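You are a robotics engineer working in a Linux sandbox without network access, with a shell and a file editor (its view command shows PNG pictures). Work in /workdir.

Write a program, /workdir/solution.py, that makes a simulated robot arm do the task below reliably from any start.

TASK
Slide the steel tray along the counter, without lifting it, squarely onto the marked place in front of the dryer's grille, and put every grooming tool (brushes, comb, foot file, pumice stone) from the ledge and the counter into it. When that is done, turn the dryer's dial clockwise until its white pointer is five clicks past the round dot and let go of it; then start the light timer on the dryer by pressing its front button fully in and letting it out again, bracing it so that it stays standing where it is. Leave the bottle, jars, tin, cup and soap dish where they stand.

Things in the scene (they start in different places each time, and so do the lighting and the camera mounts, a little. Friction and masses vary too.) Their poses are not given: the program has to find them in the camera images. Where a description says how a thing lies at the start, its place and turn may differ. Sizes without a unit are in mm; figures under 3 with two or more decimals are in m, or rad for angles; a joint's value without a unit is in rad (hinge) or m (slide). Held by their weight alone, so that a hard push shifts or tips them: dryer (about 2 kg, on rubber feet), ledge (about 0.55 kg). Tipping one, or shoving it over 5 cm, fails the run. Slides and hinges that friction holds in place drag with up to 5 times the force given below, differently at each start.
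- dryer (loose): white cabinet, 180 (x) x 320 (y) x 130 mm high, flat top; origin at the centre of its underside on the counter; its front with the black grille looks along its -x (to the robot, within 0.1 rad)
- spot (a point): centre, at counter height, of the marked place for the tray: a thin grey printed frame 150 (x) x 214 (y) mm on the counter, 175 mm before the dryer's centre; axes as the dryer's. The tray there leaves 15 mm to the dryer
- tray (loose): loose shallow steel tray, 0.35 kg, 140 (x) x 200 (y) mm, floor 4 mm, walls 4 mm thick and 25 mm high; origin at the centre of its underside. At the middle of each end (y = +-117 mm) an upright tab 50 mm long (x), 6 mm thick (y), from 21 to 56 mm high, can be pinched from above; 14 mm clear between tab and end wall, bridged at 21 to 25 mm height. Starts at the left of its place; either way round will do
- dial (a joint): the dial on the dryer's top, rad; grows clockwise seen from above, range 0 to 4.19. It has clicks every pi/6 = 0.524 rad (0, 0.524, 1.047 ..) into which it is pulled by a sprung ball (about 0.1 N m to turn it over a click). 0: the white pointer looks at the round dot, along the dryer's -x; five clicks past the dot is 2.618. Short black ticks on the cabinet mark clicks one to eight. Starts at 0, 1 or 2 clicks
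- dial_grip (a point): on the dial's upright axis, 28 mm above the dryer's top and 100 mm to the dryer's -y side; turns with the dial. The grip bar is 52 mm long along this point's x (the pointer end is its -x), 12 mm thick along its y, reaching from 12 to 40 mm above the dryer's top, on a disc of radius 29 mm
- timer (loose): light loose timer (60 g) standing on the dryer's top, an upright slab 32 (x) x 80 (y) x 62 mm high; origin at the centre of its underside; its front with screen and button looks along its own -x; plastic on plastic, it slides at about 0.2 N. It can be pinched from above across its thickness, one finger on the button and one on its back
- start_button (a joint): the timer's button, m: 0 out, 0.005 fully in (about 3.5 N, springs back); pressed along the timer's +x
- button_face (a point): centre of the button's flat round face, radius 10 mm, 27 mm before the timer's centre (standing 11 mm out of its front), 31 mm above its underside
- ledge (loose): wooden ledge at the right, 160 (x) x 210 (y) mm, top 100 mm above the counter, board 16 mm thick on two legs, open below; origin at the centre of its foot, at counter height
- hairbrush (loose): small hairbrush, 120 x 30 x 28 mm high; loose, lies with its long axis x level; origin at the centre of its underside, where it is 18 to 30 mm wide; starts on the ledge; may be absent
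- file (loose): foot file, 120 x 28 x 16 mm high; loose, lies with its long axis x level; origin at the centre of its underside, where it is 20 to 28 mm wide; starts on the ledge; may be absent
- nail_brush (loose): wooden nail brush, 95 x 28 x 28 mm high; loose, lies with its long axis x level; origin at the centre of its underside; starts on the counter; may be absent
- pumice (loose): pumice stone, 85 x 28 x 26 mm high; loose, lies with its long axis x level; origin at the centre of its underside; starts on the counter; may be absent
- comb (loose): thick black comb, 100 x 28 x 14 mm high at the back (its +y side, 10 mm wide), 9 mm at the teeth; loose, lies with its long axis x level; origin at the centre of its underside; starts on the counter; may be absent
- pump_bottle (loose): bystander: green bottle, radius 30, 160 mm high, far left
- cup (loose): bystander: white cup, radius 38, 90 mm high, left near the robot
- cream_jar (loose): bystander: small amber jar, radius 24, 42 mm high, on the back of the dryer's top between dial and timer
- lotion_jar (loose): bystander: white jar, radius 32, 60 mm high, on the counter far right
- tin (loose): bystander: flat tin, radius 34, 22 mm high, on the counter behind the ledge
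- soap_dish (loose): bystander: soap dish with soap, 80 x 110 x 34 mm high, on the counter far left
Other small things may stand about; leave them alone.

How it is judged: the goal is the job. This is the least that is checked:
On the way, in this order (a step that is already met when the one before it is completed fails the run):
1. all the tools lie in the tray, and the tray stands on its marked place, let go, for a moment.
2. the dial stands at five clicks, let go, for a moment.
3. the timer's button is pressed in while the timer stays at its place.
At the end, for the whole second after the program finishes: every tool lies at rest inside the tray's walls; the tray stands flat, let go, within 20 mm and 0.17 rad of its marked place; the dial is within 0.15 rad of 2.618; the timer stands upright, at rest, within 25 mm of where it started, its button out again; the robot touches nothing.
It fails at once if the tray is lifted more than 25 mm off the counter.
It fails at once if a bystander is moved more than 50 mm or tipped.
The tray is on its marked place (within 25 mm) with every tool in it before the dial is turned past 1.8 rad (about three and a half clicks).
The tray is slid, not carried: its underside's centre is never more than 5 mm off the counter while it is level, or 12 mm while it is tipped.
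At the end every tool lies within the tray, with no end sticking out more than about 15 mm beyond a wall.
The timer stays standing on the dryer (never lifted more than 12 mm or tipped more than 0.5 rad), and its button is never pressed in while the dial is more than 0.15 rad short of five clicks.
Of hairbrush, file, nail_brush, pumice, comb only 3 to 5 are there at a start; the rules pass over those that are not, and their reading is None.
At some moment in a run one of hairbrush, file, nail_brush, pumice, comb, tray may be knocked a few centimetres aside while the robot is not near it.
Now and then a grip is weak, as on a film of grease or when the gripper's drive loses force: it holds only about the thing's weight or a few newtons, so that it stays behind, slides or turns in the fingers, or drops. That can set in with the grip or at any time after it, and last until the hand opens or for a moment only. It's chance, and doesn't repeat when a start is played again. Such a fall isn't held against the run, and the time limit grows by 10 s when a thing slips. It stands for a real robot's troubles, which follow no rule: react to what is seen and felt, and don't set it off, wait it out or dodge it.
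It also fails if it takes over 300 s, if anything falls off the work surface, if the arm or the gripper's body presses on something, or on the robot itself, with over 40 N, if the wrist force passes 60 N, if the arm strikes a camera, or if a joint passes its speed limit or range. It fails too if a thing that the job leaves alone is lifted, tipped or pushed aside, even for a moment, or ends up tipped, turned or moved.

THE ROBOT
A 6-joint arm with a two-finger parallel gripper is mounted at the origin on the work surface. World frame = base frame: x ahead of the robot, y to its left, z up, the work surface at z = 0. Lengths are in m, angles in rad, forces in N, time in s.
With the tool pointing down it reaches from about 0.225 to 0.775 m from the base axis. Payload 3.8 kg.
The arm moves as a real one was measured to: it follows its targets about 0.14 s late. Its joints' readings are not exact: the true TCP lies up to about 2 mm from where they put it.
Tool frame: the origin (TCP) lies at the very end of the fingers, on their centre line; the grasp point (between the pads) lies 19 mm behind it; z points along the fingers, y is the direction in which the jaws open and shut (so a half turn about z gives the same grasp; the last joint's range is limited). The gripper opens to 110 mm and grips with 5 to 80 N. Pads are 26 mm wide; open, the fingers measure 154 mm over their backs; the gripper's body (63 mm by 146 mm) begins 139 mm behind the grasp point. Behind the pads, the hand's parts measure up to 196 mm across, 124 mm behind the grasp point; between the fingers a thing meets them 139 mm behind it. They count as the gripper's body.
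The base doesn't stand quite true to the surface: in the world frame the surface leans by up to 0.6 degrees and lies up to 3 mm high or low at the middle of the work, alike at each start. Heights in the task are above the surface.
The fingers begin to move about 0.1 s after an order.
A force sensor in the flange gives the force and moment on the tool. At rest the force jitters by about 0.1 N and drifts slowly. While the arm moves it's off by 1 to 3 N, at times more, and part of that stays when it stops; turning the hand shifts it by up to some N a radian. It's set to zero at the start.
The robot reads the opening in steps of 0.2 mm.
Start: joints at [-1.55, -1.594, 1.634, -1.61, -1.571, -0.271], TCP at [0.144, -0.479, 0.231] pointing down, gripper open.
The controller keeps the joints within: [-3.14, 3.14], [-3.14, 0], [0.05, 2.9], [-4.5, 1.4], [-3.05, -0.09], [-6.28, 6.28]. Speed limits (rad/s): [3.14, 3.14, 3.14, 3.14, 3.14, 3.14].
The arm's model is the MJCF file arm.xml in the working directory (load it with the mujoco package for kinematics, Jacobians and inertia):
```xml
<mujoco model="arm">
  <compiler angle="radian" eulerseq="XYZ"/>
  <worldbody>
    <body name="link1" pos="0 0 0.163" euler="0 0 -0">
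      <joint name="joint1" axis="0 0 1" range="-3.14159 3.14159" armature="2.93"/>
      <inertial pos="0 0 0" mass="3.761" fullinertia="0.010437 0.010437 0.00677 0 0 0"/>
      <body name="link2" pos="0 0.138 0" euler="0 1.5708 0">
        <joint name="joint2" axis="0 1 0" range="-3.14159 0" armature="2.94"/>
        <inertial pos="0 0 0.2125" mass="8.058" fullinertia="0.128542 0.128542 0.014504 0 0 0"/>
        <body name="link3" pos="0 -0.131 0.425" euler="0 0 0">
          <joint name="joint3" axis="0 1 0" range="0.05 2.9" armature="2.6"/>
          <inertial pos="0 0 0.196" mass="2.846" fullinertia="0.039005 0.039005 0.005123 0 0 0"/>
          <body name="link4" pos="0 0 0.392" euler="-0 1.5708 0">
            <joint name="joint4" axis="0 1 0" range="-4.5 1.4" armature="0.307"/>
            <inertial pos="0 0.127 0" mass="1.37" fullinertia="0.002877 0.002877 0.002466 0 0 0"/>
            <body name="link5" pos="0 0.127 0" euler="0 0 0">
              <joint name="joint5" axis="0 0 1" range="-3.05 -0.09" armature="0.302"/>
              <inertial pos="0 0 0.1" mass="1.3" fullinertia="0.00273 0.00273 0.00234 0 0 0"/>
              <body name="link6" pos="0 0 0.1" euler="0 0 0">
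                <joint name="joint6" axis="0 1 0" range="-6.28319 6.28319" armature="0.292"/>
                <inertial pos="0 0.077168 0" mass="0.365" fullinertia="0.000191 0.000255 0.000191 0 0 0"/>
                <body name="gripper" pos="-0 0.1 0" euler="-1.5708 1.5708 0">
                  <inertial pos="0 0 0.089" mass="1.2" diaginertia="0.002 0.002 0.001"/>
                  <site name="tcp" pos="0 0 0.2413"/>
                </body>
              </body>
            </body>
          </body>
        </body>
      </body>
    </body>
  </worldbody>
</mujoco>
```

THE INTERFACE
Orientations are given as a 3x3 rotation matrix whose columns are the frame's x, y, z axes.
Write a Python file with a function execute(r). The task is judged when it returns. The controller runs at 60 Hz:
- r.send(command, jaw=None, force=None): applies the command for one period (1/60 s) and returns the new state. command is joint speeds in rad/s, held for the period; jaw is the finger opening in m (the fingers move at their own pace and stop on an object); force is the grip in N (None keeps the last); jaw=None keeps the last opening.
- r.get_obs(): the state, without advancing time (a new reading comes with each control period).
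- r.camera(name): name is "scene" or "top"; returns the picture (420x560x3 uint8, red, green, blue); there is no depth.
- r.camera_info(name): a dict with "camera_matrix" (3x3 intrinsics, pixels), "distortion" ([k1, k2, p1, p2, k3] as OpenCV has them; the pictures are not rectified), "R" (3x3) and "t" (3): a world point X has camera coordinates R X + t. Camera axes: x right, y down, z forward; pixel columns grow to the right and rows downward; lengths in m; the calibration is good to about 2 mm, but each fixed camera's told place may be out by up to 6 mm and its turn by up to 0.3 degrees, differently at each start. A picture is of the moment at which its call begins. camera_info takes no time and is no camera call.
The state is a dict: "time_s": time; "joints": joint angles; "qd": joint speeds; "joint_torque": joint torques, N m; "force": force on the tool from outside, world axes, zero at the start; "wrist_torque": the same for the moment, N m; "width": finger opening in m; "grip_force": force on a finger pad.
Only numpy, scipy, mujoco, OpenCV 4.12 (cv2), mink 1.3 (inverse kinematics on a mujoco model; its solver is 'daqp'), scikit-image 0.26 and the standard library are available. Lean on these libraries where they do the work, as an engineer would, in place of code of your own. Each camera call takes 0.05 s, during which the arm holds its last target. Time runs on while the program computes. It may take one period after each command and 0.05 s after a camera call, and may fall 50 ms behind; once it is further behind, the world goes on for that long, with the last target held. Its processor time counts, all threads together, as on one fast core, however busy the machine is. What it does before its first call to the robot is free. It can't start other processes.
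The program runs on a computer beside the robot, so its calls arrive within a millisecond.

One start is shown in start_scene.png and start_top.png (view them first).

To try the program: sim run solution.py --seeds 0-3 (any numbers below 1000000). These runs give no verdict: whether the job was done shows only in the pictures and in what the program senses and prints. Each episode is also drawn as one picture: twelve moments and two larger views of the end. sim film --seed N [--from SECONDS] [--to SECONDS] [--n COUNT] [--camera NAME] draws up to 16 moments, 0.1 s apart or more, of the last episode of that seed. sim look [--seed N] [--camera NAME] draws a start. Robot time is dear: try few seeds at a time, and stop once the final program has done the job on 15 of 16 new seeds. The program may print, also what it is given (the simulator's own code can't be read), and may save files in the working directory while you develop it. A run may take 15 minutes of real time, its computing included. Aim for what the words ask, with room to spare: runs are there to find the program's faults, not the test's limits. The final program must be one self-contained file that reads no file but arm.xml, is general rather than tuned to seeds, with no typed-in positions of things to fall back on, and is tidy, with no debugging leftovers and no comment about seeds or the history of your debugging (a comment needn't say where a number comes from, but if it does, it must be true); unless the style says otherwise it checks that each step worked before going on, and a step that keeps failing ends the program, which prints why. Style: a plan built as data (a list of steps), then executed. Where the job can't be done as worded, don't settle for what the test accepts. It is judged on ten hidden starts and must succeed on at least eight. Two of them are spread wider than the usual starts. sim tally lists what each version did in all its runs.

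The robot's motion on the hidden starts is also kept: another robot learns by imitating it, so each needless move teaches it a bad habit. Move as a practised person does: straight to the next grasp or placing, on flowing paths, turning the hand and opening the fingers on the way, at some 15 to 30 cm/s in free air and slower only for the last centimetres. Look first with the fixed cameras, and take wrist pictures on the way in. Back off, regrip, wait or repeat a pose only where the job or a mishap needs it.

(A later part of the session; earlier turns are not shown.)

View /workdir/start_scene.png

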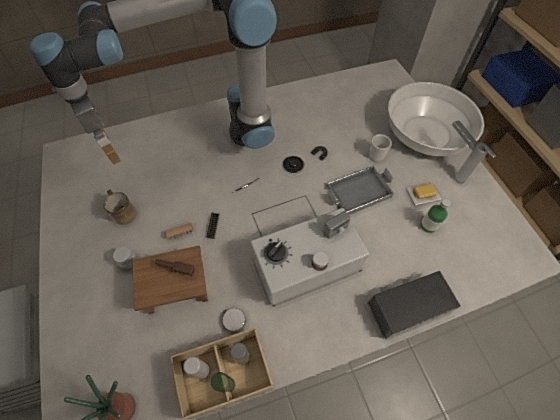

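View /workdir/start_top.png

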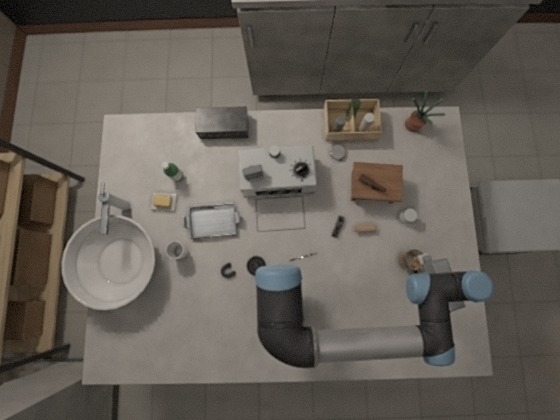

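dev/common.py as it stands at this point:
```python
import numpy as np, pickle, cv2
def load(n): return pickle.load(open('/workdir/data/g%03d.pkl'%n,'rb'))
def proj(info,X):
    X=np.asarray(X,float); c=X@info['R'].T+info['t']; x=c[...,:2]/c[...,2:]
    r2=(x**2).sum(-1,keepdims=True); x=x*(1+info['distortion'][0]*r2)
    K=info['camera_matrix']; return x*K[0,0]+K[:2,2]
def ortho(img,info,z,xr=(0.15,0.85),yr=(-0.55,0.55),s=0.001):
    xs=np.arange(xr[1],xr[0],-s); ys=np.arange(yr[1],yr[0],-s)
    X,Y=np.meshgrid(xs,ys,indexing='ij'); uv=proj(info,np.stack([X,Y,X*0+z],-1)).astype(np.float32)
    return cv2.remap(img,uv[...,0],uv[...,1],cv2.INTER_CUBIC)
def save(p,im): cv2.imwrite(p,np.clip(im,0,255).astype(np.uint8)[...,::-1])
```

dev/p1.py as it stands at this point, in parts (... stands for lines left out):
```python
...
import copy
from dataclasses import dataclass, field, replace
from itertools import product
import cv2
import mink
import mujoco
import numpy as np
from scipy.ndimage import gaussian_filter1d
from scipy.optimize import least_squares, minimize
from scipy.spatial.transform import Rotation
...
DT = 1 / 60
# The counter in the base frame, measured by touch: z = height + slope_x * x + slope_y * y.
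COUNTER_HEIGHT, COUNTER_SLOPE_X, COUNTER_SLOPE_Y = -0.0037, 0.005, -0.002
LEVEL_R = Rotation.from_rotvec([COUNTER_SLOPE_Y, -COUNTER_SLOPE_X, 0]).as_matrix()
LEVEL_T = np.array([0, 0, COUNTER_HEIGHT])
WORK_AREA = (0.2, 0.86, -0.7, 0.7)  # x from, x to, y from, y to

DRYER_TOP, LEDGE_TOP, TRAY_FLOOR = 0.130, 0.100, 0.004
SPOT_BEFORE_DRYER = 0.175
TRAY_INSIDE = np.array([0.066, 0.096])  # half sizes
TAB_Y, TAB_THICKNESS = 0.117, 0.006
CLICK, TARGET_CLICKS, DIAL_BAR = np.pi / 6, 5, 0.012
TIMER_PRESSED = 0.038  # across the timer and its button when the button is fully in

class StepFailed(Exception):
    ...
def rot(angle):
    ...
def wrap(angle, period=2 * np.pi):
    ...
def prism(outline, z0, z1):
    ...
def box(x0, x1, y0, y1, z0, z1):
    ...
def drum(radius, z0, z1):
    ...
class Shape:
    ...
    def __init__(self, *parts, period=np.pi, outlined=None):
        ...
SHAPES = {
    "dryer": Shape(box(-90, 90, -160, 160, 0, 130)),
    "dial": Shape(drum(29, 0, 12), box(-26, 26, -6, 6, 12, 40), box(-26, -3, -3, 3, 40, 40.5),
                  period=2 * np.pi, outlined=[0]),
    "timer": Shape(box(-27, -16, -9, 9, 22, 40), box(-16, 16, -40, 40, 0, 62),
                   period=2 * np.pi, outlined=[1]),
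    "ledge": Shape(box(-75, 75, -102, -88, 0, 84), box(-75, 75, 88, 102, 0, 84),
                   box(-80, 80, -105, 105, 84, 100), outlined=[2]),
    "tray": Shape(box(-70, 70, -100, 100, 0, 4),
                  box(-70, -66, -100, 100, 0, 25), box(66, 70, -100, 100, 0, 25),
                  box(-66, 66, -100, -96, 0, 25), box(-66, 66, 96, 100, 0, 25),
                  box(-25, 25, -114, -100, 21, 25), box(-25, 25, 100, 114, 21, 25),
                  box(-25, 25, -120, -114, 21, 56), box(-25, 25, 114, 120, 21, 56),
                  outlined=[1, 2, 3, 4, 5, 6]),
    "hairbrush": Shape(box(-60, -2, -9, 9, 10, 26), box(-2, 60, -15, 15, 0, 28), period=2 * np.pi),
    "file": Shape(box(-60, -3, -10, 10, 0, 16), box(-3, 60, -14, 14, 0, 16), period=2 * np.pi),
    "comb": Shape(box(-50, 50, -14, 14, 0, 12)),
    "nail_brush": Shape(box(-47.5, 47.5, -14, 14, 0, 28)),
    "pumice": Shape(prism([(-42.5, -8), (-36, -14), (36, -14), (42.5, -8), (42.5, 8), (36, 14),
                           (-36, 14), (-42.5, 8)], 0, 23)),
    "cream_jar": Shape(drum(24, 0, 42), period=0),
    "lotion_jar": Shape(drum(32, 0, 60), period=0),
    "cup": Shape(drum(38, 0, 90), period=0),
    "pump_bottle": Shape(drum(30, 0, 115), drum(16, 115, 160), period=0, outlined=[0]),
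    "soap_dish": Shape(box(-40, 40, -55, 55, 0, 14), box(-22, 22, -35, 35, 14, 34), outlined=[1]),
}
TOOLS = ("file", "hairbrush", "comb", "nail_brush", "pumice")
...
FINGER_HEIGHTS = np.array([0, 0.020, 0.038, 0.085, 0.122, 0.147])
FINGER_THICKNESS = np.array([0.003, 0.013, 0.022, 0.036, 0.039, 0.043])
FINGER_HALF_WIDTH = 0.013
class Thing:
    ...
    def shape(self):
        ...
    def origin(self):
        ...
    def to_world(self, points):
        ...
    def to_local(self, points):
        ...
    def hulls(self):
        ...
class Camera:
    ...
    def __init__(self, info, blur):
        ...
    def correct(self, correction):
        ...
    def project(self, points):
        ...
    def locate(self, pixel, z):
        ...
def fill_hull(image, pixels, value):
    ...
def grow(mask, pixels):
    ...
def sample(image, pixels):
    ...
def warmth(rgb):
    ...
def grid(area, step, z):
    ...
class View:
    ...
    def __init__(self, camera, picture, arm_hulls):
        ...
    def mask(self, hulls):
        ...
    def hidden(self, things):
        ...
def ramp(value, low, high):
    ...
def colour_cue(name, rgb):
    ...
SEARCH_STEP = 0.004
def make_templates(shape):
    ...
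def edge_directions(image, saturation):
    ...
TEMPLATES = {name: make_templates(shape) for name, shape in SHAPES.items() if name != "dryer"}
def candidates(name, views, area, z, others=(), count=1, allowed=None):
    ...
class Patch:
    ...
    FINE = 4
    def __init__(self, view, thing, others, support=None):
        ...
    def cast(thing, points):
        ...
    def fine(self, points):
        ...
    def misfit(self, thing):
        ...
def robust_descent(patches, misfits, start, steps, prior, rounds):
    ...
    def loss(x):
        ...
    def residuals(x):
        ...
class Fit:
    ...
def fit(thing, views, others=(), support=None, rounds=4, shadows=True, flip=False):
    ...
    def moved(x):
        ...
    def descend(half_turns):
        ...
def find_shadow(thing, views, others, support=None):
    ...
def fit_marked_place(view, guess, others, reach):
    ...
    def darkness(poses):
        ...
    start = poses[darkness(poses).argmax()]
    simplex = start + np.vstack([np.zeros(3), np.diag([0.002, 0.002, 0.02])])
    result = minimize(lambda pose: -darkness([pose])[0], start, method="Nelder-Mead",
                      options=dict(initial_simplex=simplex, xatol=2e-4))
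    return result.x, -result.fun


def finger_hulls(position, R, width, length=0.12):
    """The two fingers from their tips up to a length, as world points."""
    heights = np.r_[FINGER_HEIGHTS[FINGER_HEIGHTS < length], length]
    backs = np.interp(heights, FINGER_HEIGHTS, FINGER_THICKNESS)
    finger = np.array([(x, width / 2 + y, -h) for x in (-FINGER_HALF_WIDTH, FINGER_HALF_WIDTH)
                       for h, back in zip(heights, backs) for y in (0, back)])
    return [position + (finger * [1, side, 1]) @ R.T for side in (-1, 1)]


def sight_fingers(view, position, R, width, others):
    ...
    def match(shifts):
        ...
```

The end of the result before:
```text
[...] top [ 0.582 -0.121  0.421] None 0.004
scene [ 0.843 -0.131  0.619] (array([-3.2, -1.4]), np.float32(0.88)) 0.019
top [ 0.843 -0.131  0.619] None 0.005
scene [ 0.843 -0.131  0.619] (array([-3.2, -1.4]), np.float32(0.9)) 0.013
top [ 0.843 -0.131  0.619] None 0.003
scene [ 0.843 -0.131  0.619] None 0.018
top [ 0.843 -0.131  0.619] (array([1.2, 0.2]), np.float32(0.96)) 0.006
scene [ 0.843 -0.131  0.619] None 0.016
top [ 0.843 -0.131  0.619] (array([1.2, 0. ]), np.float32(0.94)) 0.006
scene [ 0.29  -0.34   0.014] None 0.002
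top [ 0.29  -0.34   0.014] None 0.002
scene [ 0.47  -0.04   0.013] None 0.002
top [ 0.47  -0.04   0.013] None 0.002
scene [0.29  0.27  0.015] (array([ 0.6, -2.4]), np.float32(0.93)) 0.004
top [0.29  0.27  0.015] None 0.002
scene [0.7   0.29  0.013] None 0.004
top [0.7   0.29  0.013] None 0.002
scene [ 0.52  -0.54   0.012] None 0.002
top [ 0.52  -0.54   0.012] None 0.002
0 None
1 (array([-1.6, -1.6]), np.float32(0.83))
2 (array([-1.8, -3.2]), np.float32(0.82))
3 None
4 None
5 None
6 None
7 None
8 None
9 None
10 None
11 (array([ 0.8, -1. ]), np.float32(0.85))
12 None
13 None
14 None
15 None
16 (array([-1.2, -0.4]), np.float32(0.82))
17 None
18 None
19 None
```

```bash
cd /workdir; cat > dev/t2.py <<'E'
from p1 import *
import pickle, time, explore
from common import save
d=pickle.load(open('dev/explore.pkl','rb'))
items=[(d['info']['scene'],p['scene'][0],p['obs']) for p in d['pics'][6:]]
for n in range(7):
    e=pickle.load(open('data/g%03d.pkl'%n,'rb')); items.append((e['scene_info'],e['scene'][0],e['obs']))
ims=[]
for info,im,o in items:
    cam=Camera(info,.55); x,R=explore.fk(o['joints']); x=LEVEL_R.T@(x-LEVEL_T); R=LEVEL_R.T@R
    v=View(cam,im,[]); c=np.round(cam.project(x-.05*R[:,2])).astype(int)-30
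    a=cv2.resize(v.rgb[c[1]:c[1]+60,c[0]:c[0]+60]*200,(360,360),interpolation=cv2.INTER_CUBIC)
    w=cv2.resize(warmth(v.rgb[c[1]:c[1]+60,c[0]:c[0]+60])*500,(360,360),interpolation=cv2.INTER_CUBIC); w=np.dstack([w]*3)
    for h in finger_hulls(x,R,o['width']):
        p=cv2.convexHull(((cam.project(h)-c+.5)*6).astype(np.int32)); cv2.polylines(a,[p],1,(0,0,255)); cv2.polylines(w,[p],1,(255,0,0))
    ims.append(np.vstack([a,w]))
save('/tmp/c.png',np.vstack([np.hstack(ims[:6]),np.hstack(ims[6:])]))
E
python dev/t2.py
```

View /tmp/c.png

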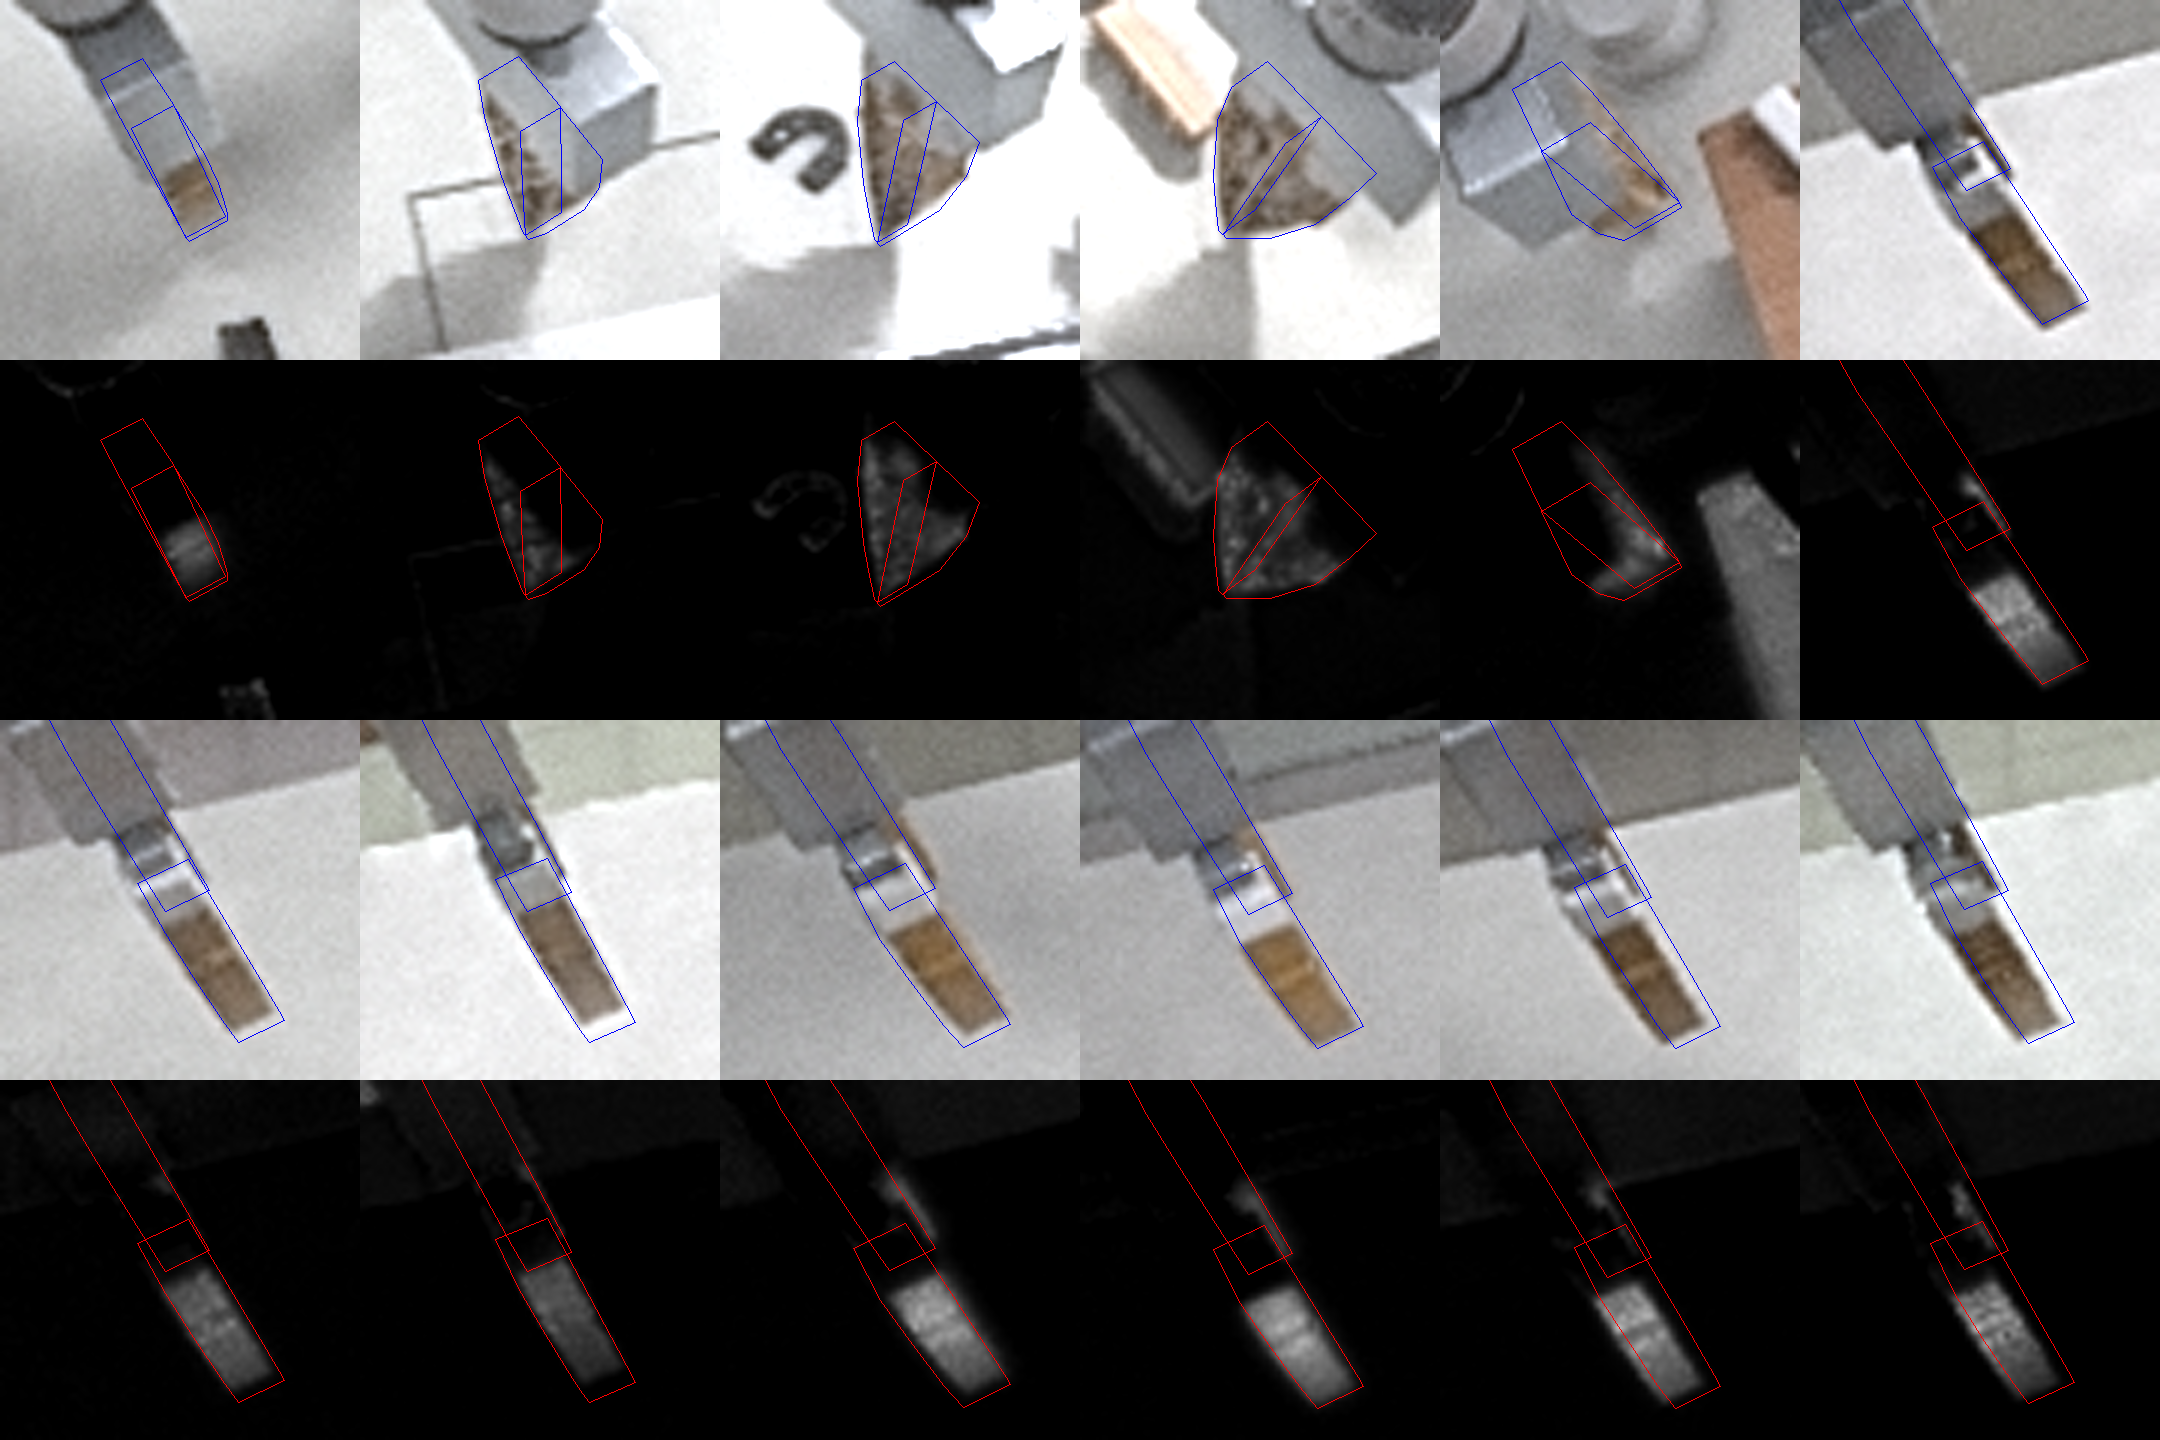

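```bash
cd /workdir; python - <<'E'
s=open('dev/p1.py').read()
s=s[:s.index("def finger_hulls")]
s+='''def hand_hulls(position, R, width):
    """The two fingers, their two mounts and the gripper's body, each as world points."""
    sides = (-FINGER_HALF_WIDTH, FINGER_HALF_WIDTH)
    finger = np.array([(x, width / 2 + y, -h) for x in sides
                       for h, back in zip(FINGER_HEIGHTS[:-1], FINGER_THICKNESS) for y in (0, back)])
    mount = np.array(list(product((-0.016, 0.016), width / 2 + np.array([0.005, 0.043]),
                                  (-0.12, -0.16))))
    body = np.array(list(product((-0.032, 0.032), (-0.073, 0.073), (-0.158, -0.235))))
    parts = [finger, finger * [1, -1, 1], mount, mount * [1, -1, 1], body]
    return [position + part @ R.T for part in parts]


def sight_fingers(view, position, R, width):
    """(point, pixel): a point between the fingers and where it is seen; None if that is unclear."""
    camera, fine = view.camera, 5
    hulls = hand_hulls(position, R, width)
    pixels = [camera.project(hull) for hull in hulls[:2]]
    corner = np.floor(np.vstack(pixels).min(0)) - 10
    size = (np.ceil(np.vstack(pixels).max(0)) + 11 - corner).astype(int)
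    drawing = np.zeros(size[::-1] * fine, np.uint8)
    for outline in pixels:
        fill_hull(drawing, (outline - corner + 0.5) * fine - 0.5, 1)
    drawing = cv2.GaussianBlur(drawing.astype(np.float32), (0, 0), fine * (camera.blur + 0.1))
    used = np.argwhere(grow(view.mask(hulls[:2]), 5) > grow(view.mask(hulls[2:]), 5))
    rgb, at = view.rgb[tuple(used.T)], (used[:, ::-1] - corner + 0.5) * fine - 0.5
    shading = np.c_[np.ones(len(used)), (used - used.mean(0)) / 20]

    def unexplained(drawn):
        basis = np.hstack([shading, shading * drawn[:, None]])
        return (rgb - basis @ np.linalg.lstsq(basis, rgb, rcond=None)[0]).var() / rgb.var(0).mean()

    shift = np.zeros(2)
    for step in (1.0, 0.2):
        shifts = shift + step * np.array(list(product(range(-4, 5), repeat=2)))
        errors = [unexplained(drawn) for drawn in sample(drawing, at - fine * shifts[:, None])]
        shift = shifts[np.argmin(errors)]
    point = position - 0.03 * R[:, 2]
    return (point, camera.project(point) + shift) if min(errors) < 0.2 else None


def true_cameras(cameras, landmarks, sightings):
    """Correct the cameras' mountings so that they agree with each other and with the robot.

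    landmarks: for each, the point at which each camera puts it; sightings: (camera, point, pixel).
    """
    pixels = [[camera.project(p) for camera, p in zip(cameras, points)] for points in landmarks]
    start = np.mean(landmarks, axis=1)
    spread = np.tile([0.0025] * 3 + [0.003] * 3, len(cameras))

    def residuals(x):
        for camera, correction in zip(cameras, (x[:len(spread)] * spread).reshape(-1, 6)):
            camera.correct(correction)
        points = start + x[len(spread):].reshape(-1, 3) * 0.001
        seen = np.stack([camera.project(points) for camera in cameras], axis=1)
        return np.concatenate([x[:len(spread)], (points - start)[:, 2] / 0.001,
                               (seen - pixels).ravel() / 0.3,
                               *[(c.project(p) - pixel) / 0.45 for c, p, pixel in sightings]])

    x = least_squares(residuals, np.zeros(len(spread) + start.size), loss="soft_l1", f_scale=2).x
    return residuals(x)


# ------------------------------------------------------------------------------------- the scene

def area_round(point, reach):
    return point[0] - reach, point[0] + reach, point[1] - reach, point[1] + reach


def footprint_distance(thing, points):
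    """How far points lie outside the rectangle that bounds a thing, seen from above."""
    half = np.abs(thing.shape.corners[:, :2]).max(0)
    return (np.abs(thing.to_local(points)[..., :2]) - half).max(-1)


class Scene:
    """What is known of the things on the counter."""

    def __init__(self):
        self.things = {}
        self.spot = None
        self.light = None

    def __getitem__(self, name):
        return self.things[name]

    @property
    def tools(self):
        return [name for name in TOOLS if name in self.things]

    def others(self, *names):
        return [thing for name, thing in self.things.items() if name not in names]

    def lit(self, thing):
        """The thing with the shadow that the main light gives it."""
        return replace(thing, shadow=(thing.pose[:2] - self.light[:2]) / (self.light[2] - thing.z))

    def clear_of(self, names, margin):
        return lambda points: np.all([footprint_distance(self[name], points) > margin
                                      for name in names if name in self.things], axis=0)

    def survey(self, views, hand):
        """Find everything, from one pair of views. hand: the fingers' place, turn and opening."""
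        self.find_fixtures(views, hand)
        dryer = self["dryer"]
        on_dryer = lambda points: footprint_distance(dryer, points) < -0.01
        near_dryer = area_round(dryer.pose, 0.17)
        for name in ("timer", "cream_jar"):
            free = self.clear_of(["dial", "timer"], 0.015)
            self.add(name, views, near_dryer, DRYER_TOP, dryer, lambda p: on_dryer(p) & free(p))
        x0, x1, y0, y1 = WORK_AREA
        left, right = (x0, x1, self.spot.pose[1] + 0.08, y1), (x0, x1, y0, self["ledge"].pose[1])
        for name, area in (("tray", left), ("pump_bottle", left), ("soap_dish", left),
                           ("cup", left), ("lotion_jar", right)):
            self.add(name, views, area, 0.0, None, self.clear_of(list(self.things), 0.02))
        for name in TOOLS:
            support = self["ledge"] if name in ("file", "hairbrush") else None
            found = self.find_tool(name, views, [support], WORK_AREA)
            if found:
                self.things[name] = found.thing

    def find_fixtures(self, views, hand):
        """Find the dial, the marked place, the dryer and the ledge, truing the cameras on them."""
        top = views[1]
        x0, x1, y0, y1 = WORK_AREA
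        dial = candidates("dial", views, (0.45, x1, -0.35, 0.2), DRYER_TOP)[0][1]
        guess = np.r_[dial.pose[:2] + [-0.16, 0.1], 0]
        spot, _ = fit_marked_place(top, guess, [], (0.03, 0.03, 0.16))
        ledge = candidates("ledge", views, (x0, x1, y0, spot[1] - 0.15), 0.0)[0][1]
        self.set_spot(spot)
        ledge.shadow = find_shadow(fit(ledge, views, shadows=False).thing, views, [self["dryer"]])
        ledge = fit(ledge, views, [self["dryer"]]).thing
        self.light = np.r_[ledge.pose[:2] - LIGHT_HEIGHT * ledge.shadow, LIGHT_HEIGHT]
        dial = self.read_dial(fit(self.lit(dial), views, shadows=False).thing, views)[1]

        def fit_all(view):
            frame = fit_marked_place(view, spot, [self["dryer"]], (0.012, 0.012, 0.02))[0]
            return (Thing("spot", frame), fit(dial, [view], shadows=False).thing,
                    fit(ledge, [view], [self["dryer"]], shadows=False).thing)

        landmarks = [[frame.to_world([-0.075, -0.107, 0]), frame.to_world([-0.075, 0, 0]),
                      knob.to_world([0, 0, 0.02]), board.to_world([0, 0, LEDGE_TOP])]
                     for frame, knob, board in map(fit_all, views)]
        self.lm = np.array(landmarks)
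        fingers = sight_fingers(views[0], *hand)
        self.res = true_cameras([view.camera for view in views], np.swapaxes(landmarks, 0, 1),
                     [(views[0].camera, *fingers)] if fingers else [])
        self.set_spot(fit_marked_place(top, spot, [self["dryer"]], (0.012, 0.012, 0.02))[0])
        self.things["ledge"] = fit(ledge, views, [self["dryer"]]).thing
        self.things["dial"] = fit(dial, views, shadows=False).thing
        self.clicks = self.read_dial(self["dial"], views)[0]

    def set_spot(self, pose):
        self.spot = Thing("tray", pose)
        centre = self.spot.to_world([SPOT_BEFORE_DRYER, 0, 0])
        self.things["dryer"] = Thing("dryer", np.r_[centre[:2], pose[2]])

    def read_dial(self, dial, views):
        """(clicks, dial): the click at which the white pointer stands; None if it is hidden."""
        options = [replace(dial, pose=np.r_[dial.pose[:2], self.spot.pose[2] - clicks * CLICK])
                   for clicks in range(9)]
        whiteness = 0
        for view in views:
            line = np.array([(x, 0, 0.04) for x in np.linspace(-0.024, -0.008, 5)])
            patch = Patch(view, dial, [])
            if patch.visible > 0.7:
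                whiteness += np.array([-(patch.misfit(o) ** 2).sum() + 0 * patch.top_colours[2].mean()
                                       for o in options])
        if np.isscalar(whiteness):
            return None, dial
        return int(whiteness.argmax()), options[whiteness.argmax()]

    def add(self, name, views, area, z, support, allowed):
        """Find a thing that is sure to be there."""
        others = self.others(support and support.name)
        score, thing = candidates(name, views, area, z, others, allowed=allowed)[0]
        print(name, round(score, 2), end="; ")
        result = fit(self.lit(thing), views, others, support, rounds=5, flip=name == "timer")
        self.things[name] = result.thing if result else thing

    def find_tool(self, name, views, supports, area):
        """The best fit that looks like the tool, on any of the supports (None is the counter)."""
        fits = []
        for support in supports:
            others = self.others(name, support and support.name)
            if support:
                z = LEDGE_TOP if support.name == "ledge" else TRAY_FLOOR
                where = area_round(support.pose, support.shape.radius)
                allowed = lambda points: footprint_distance(support, points) < 0
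            else:
                z, where = 0.0, area
                allowed = self.clear_of([t.name for t in others if t.name != "ledge"], 0.005)
            for score, thing in candidates(name, views, where, z, others, 2, allowed):
                if score > 0.3:
                    result = fit(self.lit(thing), views, others, support,
                                 flip=thing.shape.period > np.pi)
                    if result:
                        c = result.colours
                        print("\\n   ", name, round(score, 2), result.thing.pose.round(3), "loss %.2f vis %.2f" % (result.loss, result.visible), c.mean(1).round(2), warmth(c).round(2), end="")
                        fits.append((score, result))
        return max(fits, key=lambda f: f[0])[1] if fits and max(f[0] for f in fits) > 0.7 else None
'''
s=s.replace("DRYER_TOP, LEDGE_TOP, TRAY_FLOOR =","LIGHT_HEIGHT = 2.0  # assumed; it only seeds the fit of each thing's shadow\nDRYER_TOP, LEDGE_TOP, TRAY_FLOOR =")
open('dev/p1.py','w').write(s)
E
cat > dev/t3.py <<'E'
import sys; from p1 import *
import pickle, time, explore
from common import save
def overlay(views,things,area=(.25,.82,-.62,.6),sc=4):
    ims=[]
    for v in views:
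        u=v.camera.project(grid(area,.05,0.05)).reshape(-1,2); c=np.maximum(u.min(0).astype(int),0); e=u.max(0).astype(int)
        a=cv2.resize(v.rgb[c[1]:e[1],c[0]:e[0]]*190,None,fx=sc,fy=sc,interpolation=cv2.INTER_CUBIC)
        for t in things:
            for f in t.shape.tops:
                p=t.to_world(t.shape.corners[t.shape.faces[f]])
                cv2.polylines(a,[((v.camera.project(p)-c+.5)*sc*16-8).astype(np.int32)],1,(255,0,0) if t.name in TOOLS else (0,0,255),1,8,4)
        ims.append(a)
    return ims
if __name__=='__main__':
  out=[]
  for n in map(int,sys.argv[1:]):
    d=pickle.load(open('data/g%03d.pkl'%n,'rb'))
    x,R=explore.fk(d['obs']['joints']); x=LEVEL_R.T@(x-LEVEL_T); R=LEVEL_R.T@R
    views=[View(Camera(d[c+'_info'],b),np.mean(d[c][:2],0).astype(np.float32),[]) for c,b in(('scene',.55),('top',1.))]
    print('\n==',n,end=' '); t=time.process_time(); S=Scene(); S.survey(views,(x,R,.11))
    print('\n  t %.2f'%(time.process_time()-t),'clicks',S.clicks,'dial',S['dryer'].to_local(S['dial'].origin)[:2].round(4),'lm',((S.lm[0]-S.lm[1])[:,:2]*1000).round(1).tolist(),'res',S.res[16:].round(1))
    out.append([cv2.resize(a,(1000,int(1000*a.shape[0]/a.shape[1])),interpolation=cv2.INTER_AREA) for a in overlay(views,list(S.things.values()))])
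  save('/tmp/c.png',np.vstack([np.hstack([np.pad(a,((0,640-min(640,len(a))),(0,0),(0,0)))[:640] for a in o]) for o in out]))
E
python dev/t3.py 0 1 2
```

View /tmp/c.png

```text

== 0 timer 0.8; cream_jar 0.51; tray 0.52; pump_bottle 0.75; soap_dish 0.9; cup 0.48; lotion_jar 0.3; 
    file 0.44 [ 0.492 -0.45   3.887] loss 0.29 vis 1.00 [0.35 0.35] [0.18 0.16]
    file 0.38 [ 0.411 -0.445  4.805] loss 0.39 vis 1.00 [0.76 0.74] [0.06 0.05]
    hairbrush 0.51 [ 0.495 -0.448  3.879] loss 0.29 vis 1.00 [0.34 0.35] [0.19 0.17]
    hairbrush 0.37 [ 0.41  -0.382  4.77 ] loss 0.59 vis 1.00 [0.51 0.76] [0.11 0.07]
    comb 1.41 [ 0.355 -0.234  3.048] loss 0.66 vis 1.00 [0.27] [0.02]
    comb 0.72 [ 0.376 -0.237  3.03 ] loss 1.02 vis 1.00 [0.34] [0.02]
    nail_brush 0.95 [0.566 0.285 1.7  ] loss 0.64 vis 1.00 [1.06] [0.13]
    nail_brush 0.88 [ 0.794 -0.254  1.576] loss 1.16 vis 1.00 [0.42] [0.22]
    pumice 1.25 [ 0.342 -0.354  2.008] loss 0.39 vis 1.00 [0.6] [0.01]
    pumice 0.68 [0.817 0.209 1.567] loss 0.73 vis 1.00 [0.42] [0.01]
  t 3.77 clicks 1 dial [-0.0186 -0.0991] lm [[10.8, -7.3], [10.2, -7.3], [7.5, -5.1], [11.9, -9.5]] res [-0.1 -0.3 -0.1 -0.3 -0.1 -0.2 -0.  -0.2 -0.3  0.7 -0.6  1.   0.5 -0.6
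  1.  -0.8 -0.1  0.1]

== 1 timer 0.62; cream_jar 0.44; tray 0.46; pump_bottle 0.76; soap_dish 0.7; cup 0.56; lotion_jar 0.35; 
    file 1.2 [ 0.577 -0.416  0.489] loss 0.51 vis 1.00 [1.24 0.78] [-0.01  0.02]
    file 0.72 [ 0.608 -0.4    3.603] loss 0.93 vis 1.00 [0.67 0.79] [0.17 0.02]
    hairbrush 0.74 [ 0.552 -0.335  0.223] loss 0.47 vis 1.00 [0.4  0.42] [0.17 0.17]
    hairbrush 0.39 [ 0.513 -0.349 -0.002] loss 0.67 vis 1.00 [1.04 0.43] [0.  0.2]
    comb 1.26 [ 0.415 -0.325  0.104] loss 0.43 vis 1.00 [0.39] [0.02]
    comb 0.59 [ 0.433 -0.323  0.12 ] loss 0.76 vis 1.00 [0.41] [0.02]
    nail_brush 0.72 [0.606 0.287 0.204] loss 0.55 vis 1.00 [1.11] [0.09]
    nail_brush 0.71 [ 0.796 -0.253  1.506] loss 1.09 vis 1.00 [0.53] [0.14]
    pumice 0.9 [ 0.391 -0.185 -0.086] loss 0.62 vis 1.00 [0.7] [0.01]
    pumice 0.7 [0.22  0.253 2.694] loss 1.28 vis 1.00 [0.61] [0.]
  t 5.02 clicks 0 dial [-0.0224 -0.1021] lm [[-2.4, 1.9], [-2.8, 1.9], [-2.9, 1.1], [1.3, 2.6]] res [-0.1  0.  -0.1  0.   0.   0.1  0.   0.1  0.5  0.3  0.6  0.7 -0.7 -0.6
 -0.7 -1.1  0.5  0.6]

== 2 timer 0.86; cream_jar 0.4; tray 0.43; pump_bottle 0.78; soap_dish 0.96; cup 0.46; lotion_jar 0.27; 
    file 0.5 [ 0.608 -0.242  0.697] loss 0.59 vis 1.00 [0.56 0.56] [0.14 0.13]
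    file 0.32 [ 0.588 -0.388  3.104] loss 0.47 vis 1.00 [0.74 0.88] [0.1  0.01]
    hairbrush 0.57 [ 0.617 -0.244  0.766] loss 0.65 vis 1.00 [0.51 0.55] [0.15 0.13]
    hairbrush 0.33 [ 0.587 -0.267  0.781] loss 0.63 vis 1.00 [0.67 0.57] [0.16 0.13]
    comb 0.51 [0.815 0.208 1.642] loss 0.71 vis 1.00 [0.39] [-0.]
    comb 0.51 [ 0.442 -0.459  0.825] loss 0.57 vis 1.00 [0.67] [0.01]
    nail_brush 0.82 [ 0.334 -0.308  1.864] loss 1.10 vis 1.00 [1.02] [0.1]
    nail_brush 0.81 [ 0.84  -0.435 -0.02 ] loss 1.32 vis 1.00 [0.55] [0.18]
    pumice 0.98 [ 0.443 -0.461  0.847] loss 0.47 vis 1.00 [0.65] [0.01]
    pumice 0.68 [0.815 0.343 1.566] loss 0.69 vis 1.00 [0.42] [0.]
  t 5.04 clicks 1 dial [-0.0186 -0.0996] lm [[-2.9, -1.4], [-4.5, -1.3], [-2.2, 0.4], [2.6, -2.7]] res [ 0.  -0.1  0.  -0.1  0.4  0.3  0.3  0.5 -0.2  0.4 -0.5  0.5 -0.1 -0.9
  0.1 -1.5  0.2  0.9]
```

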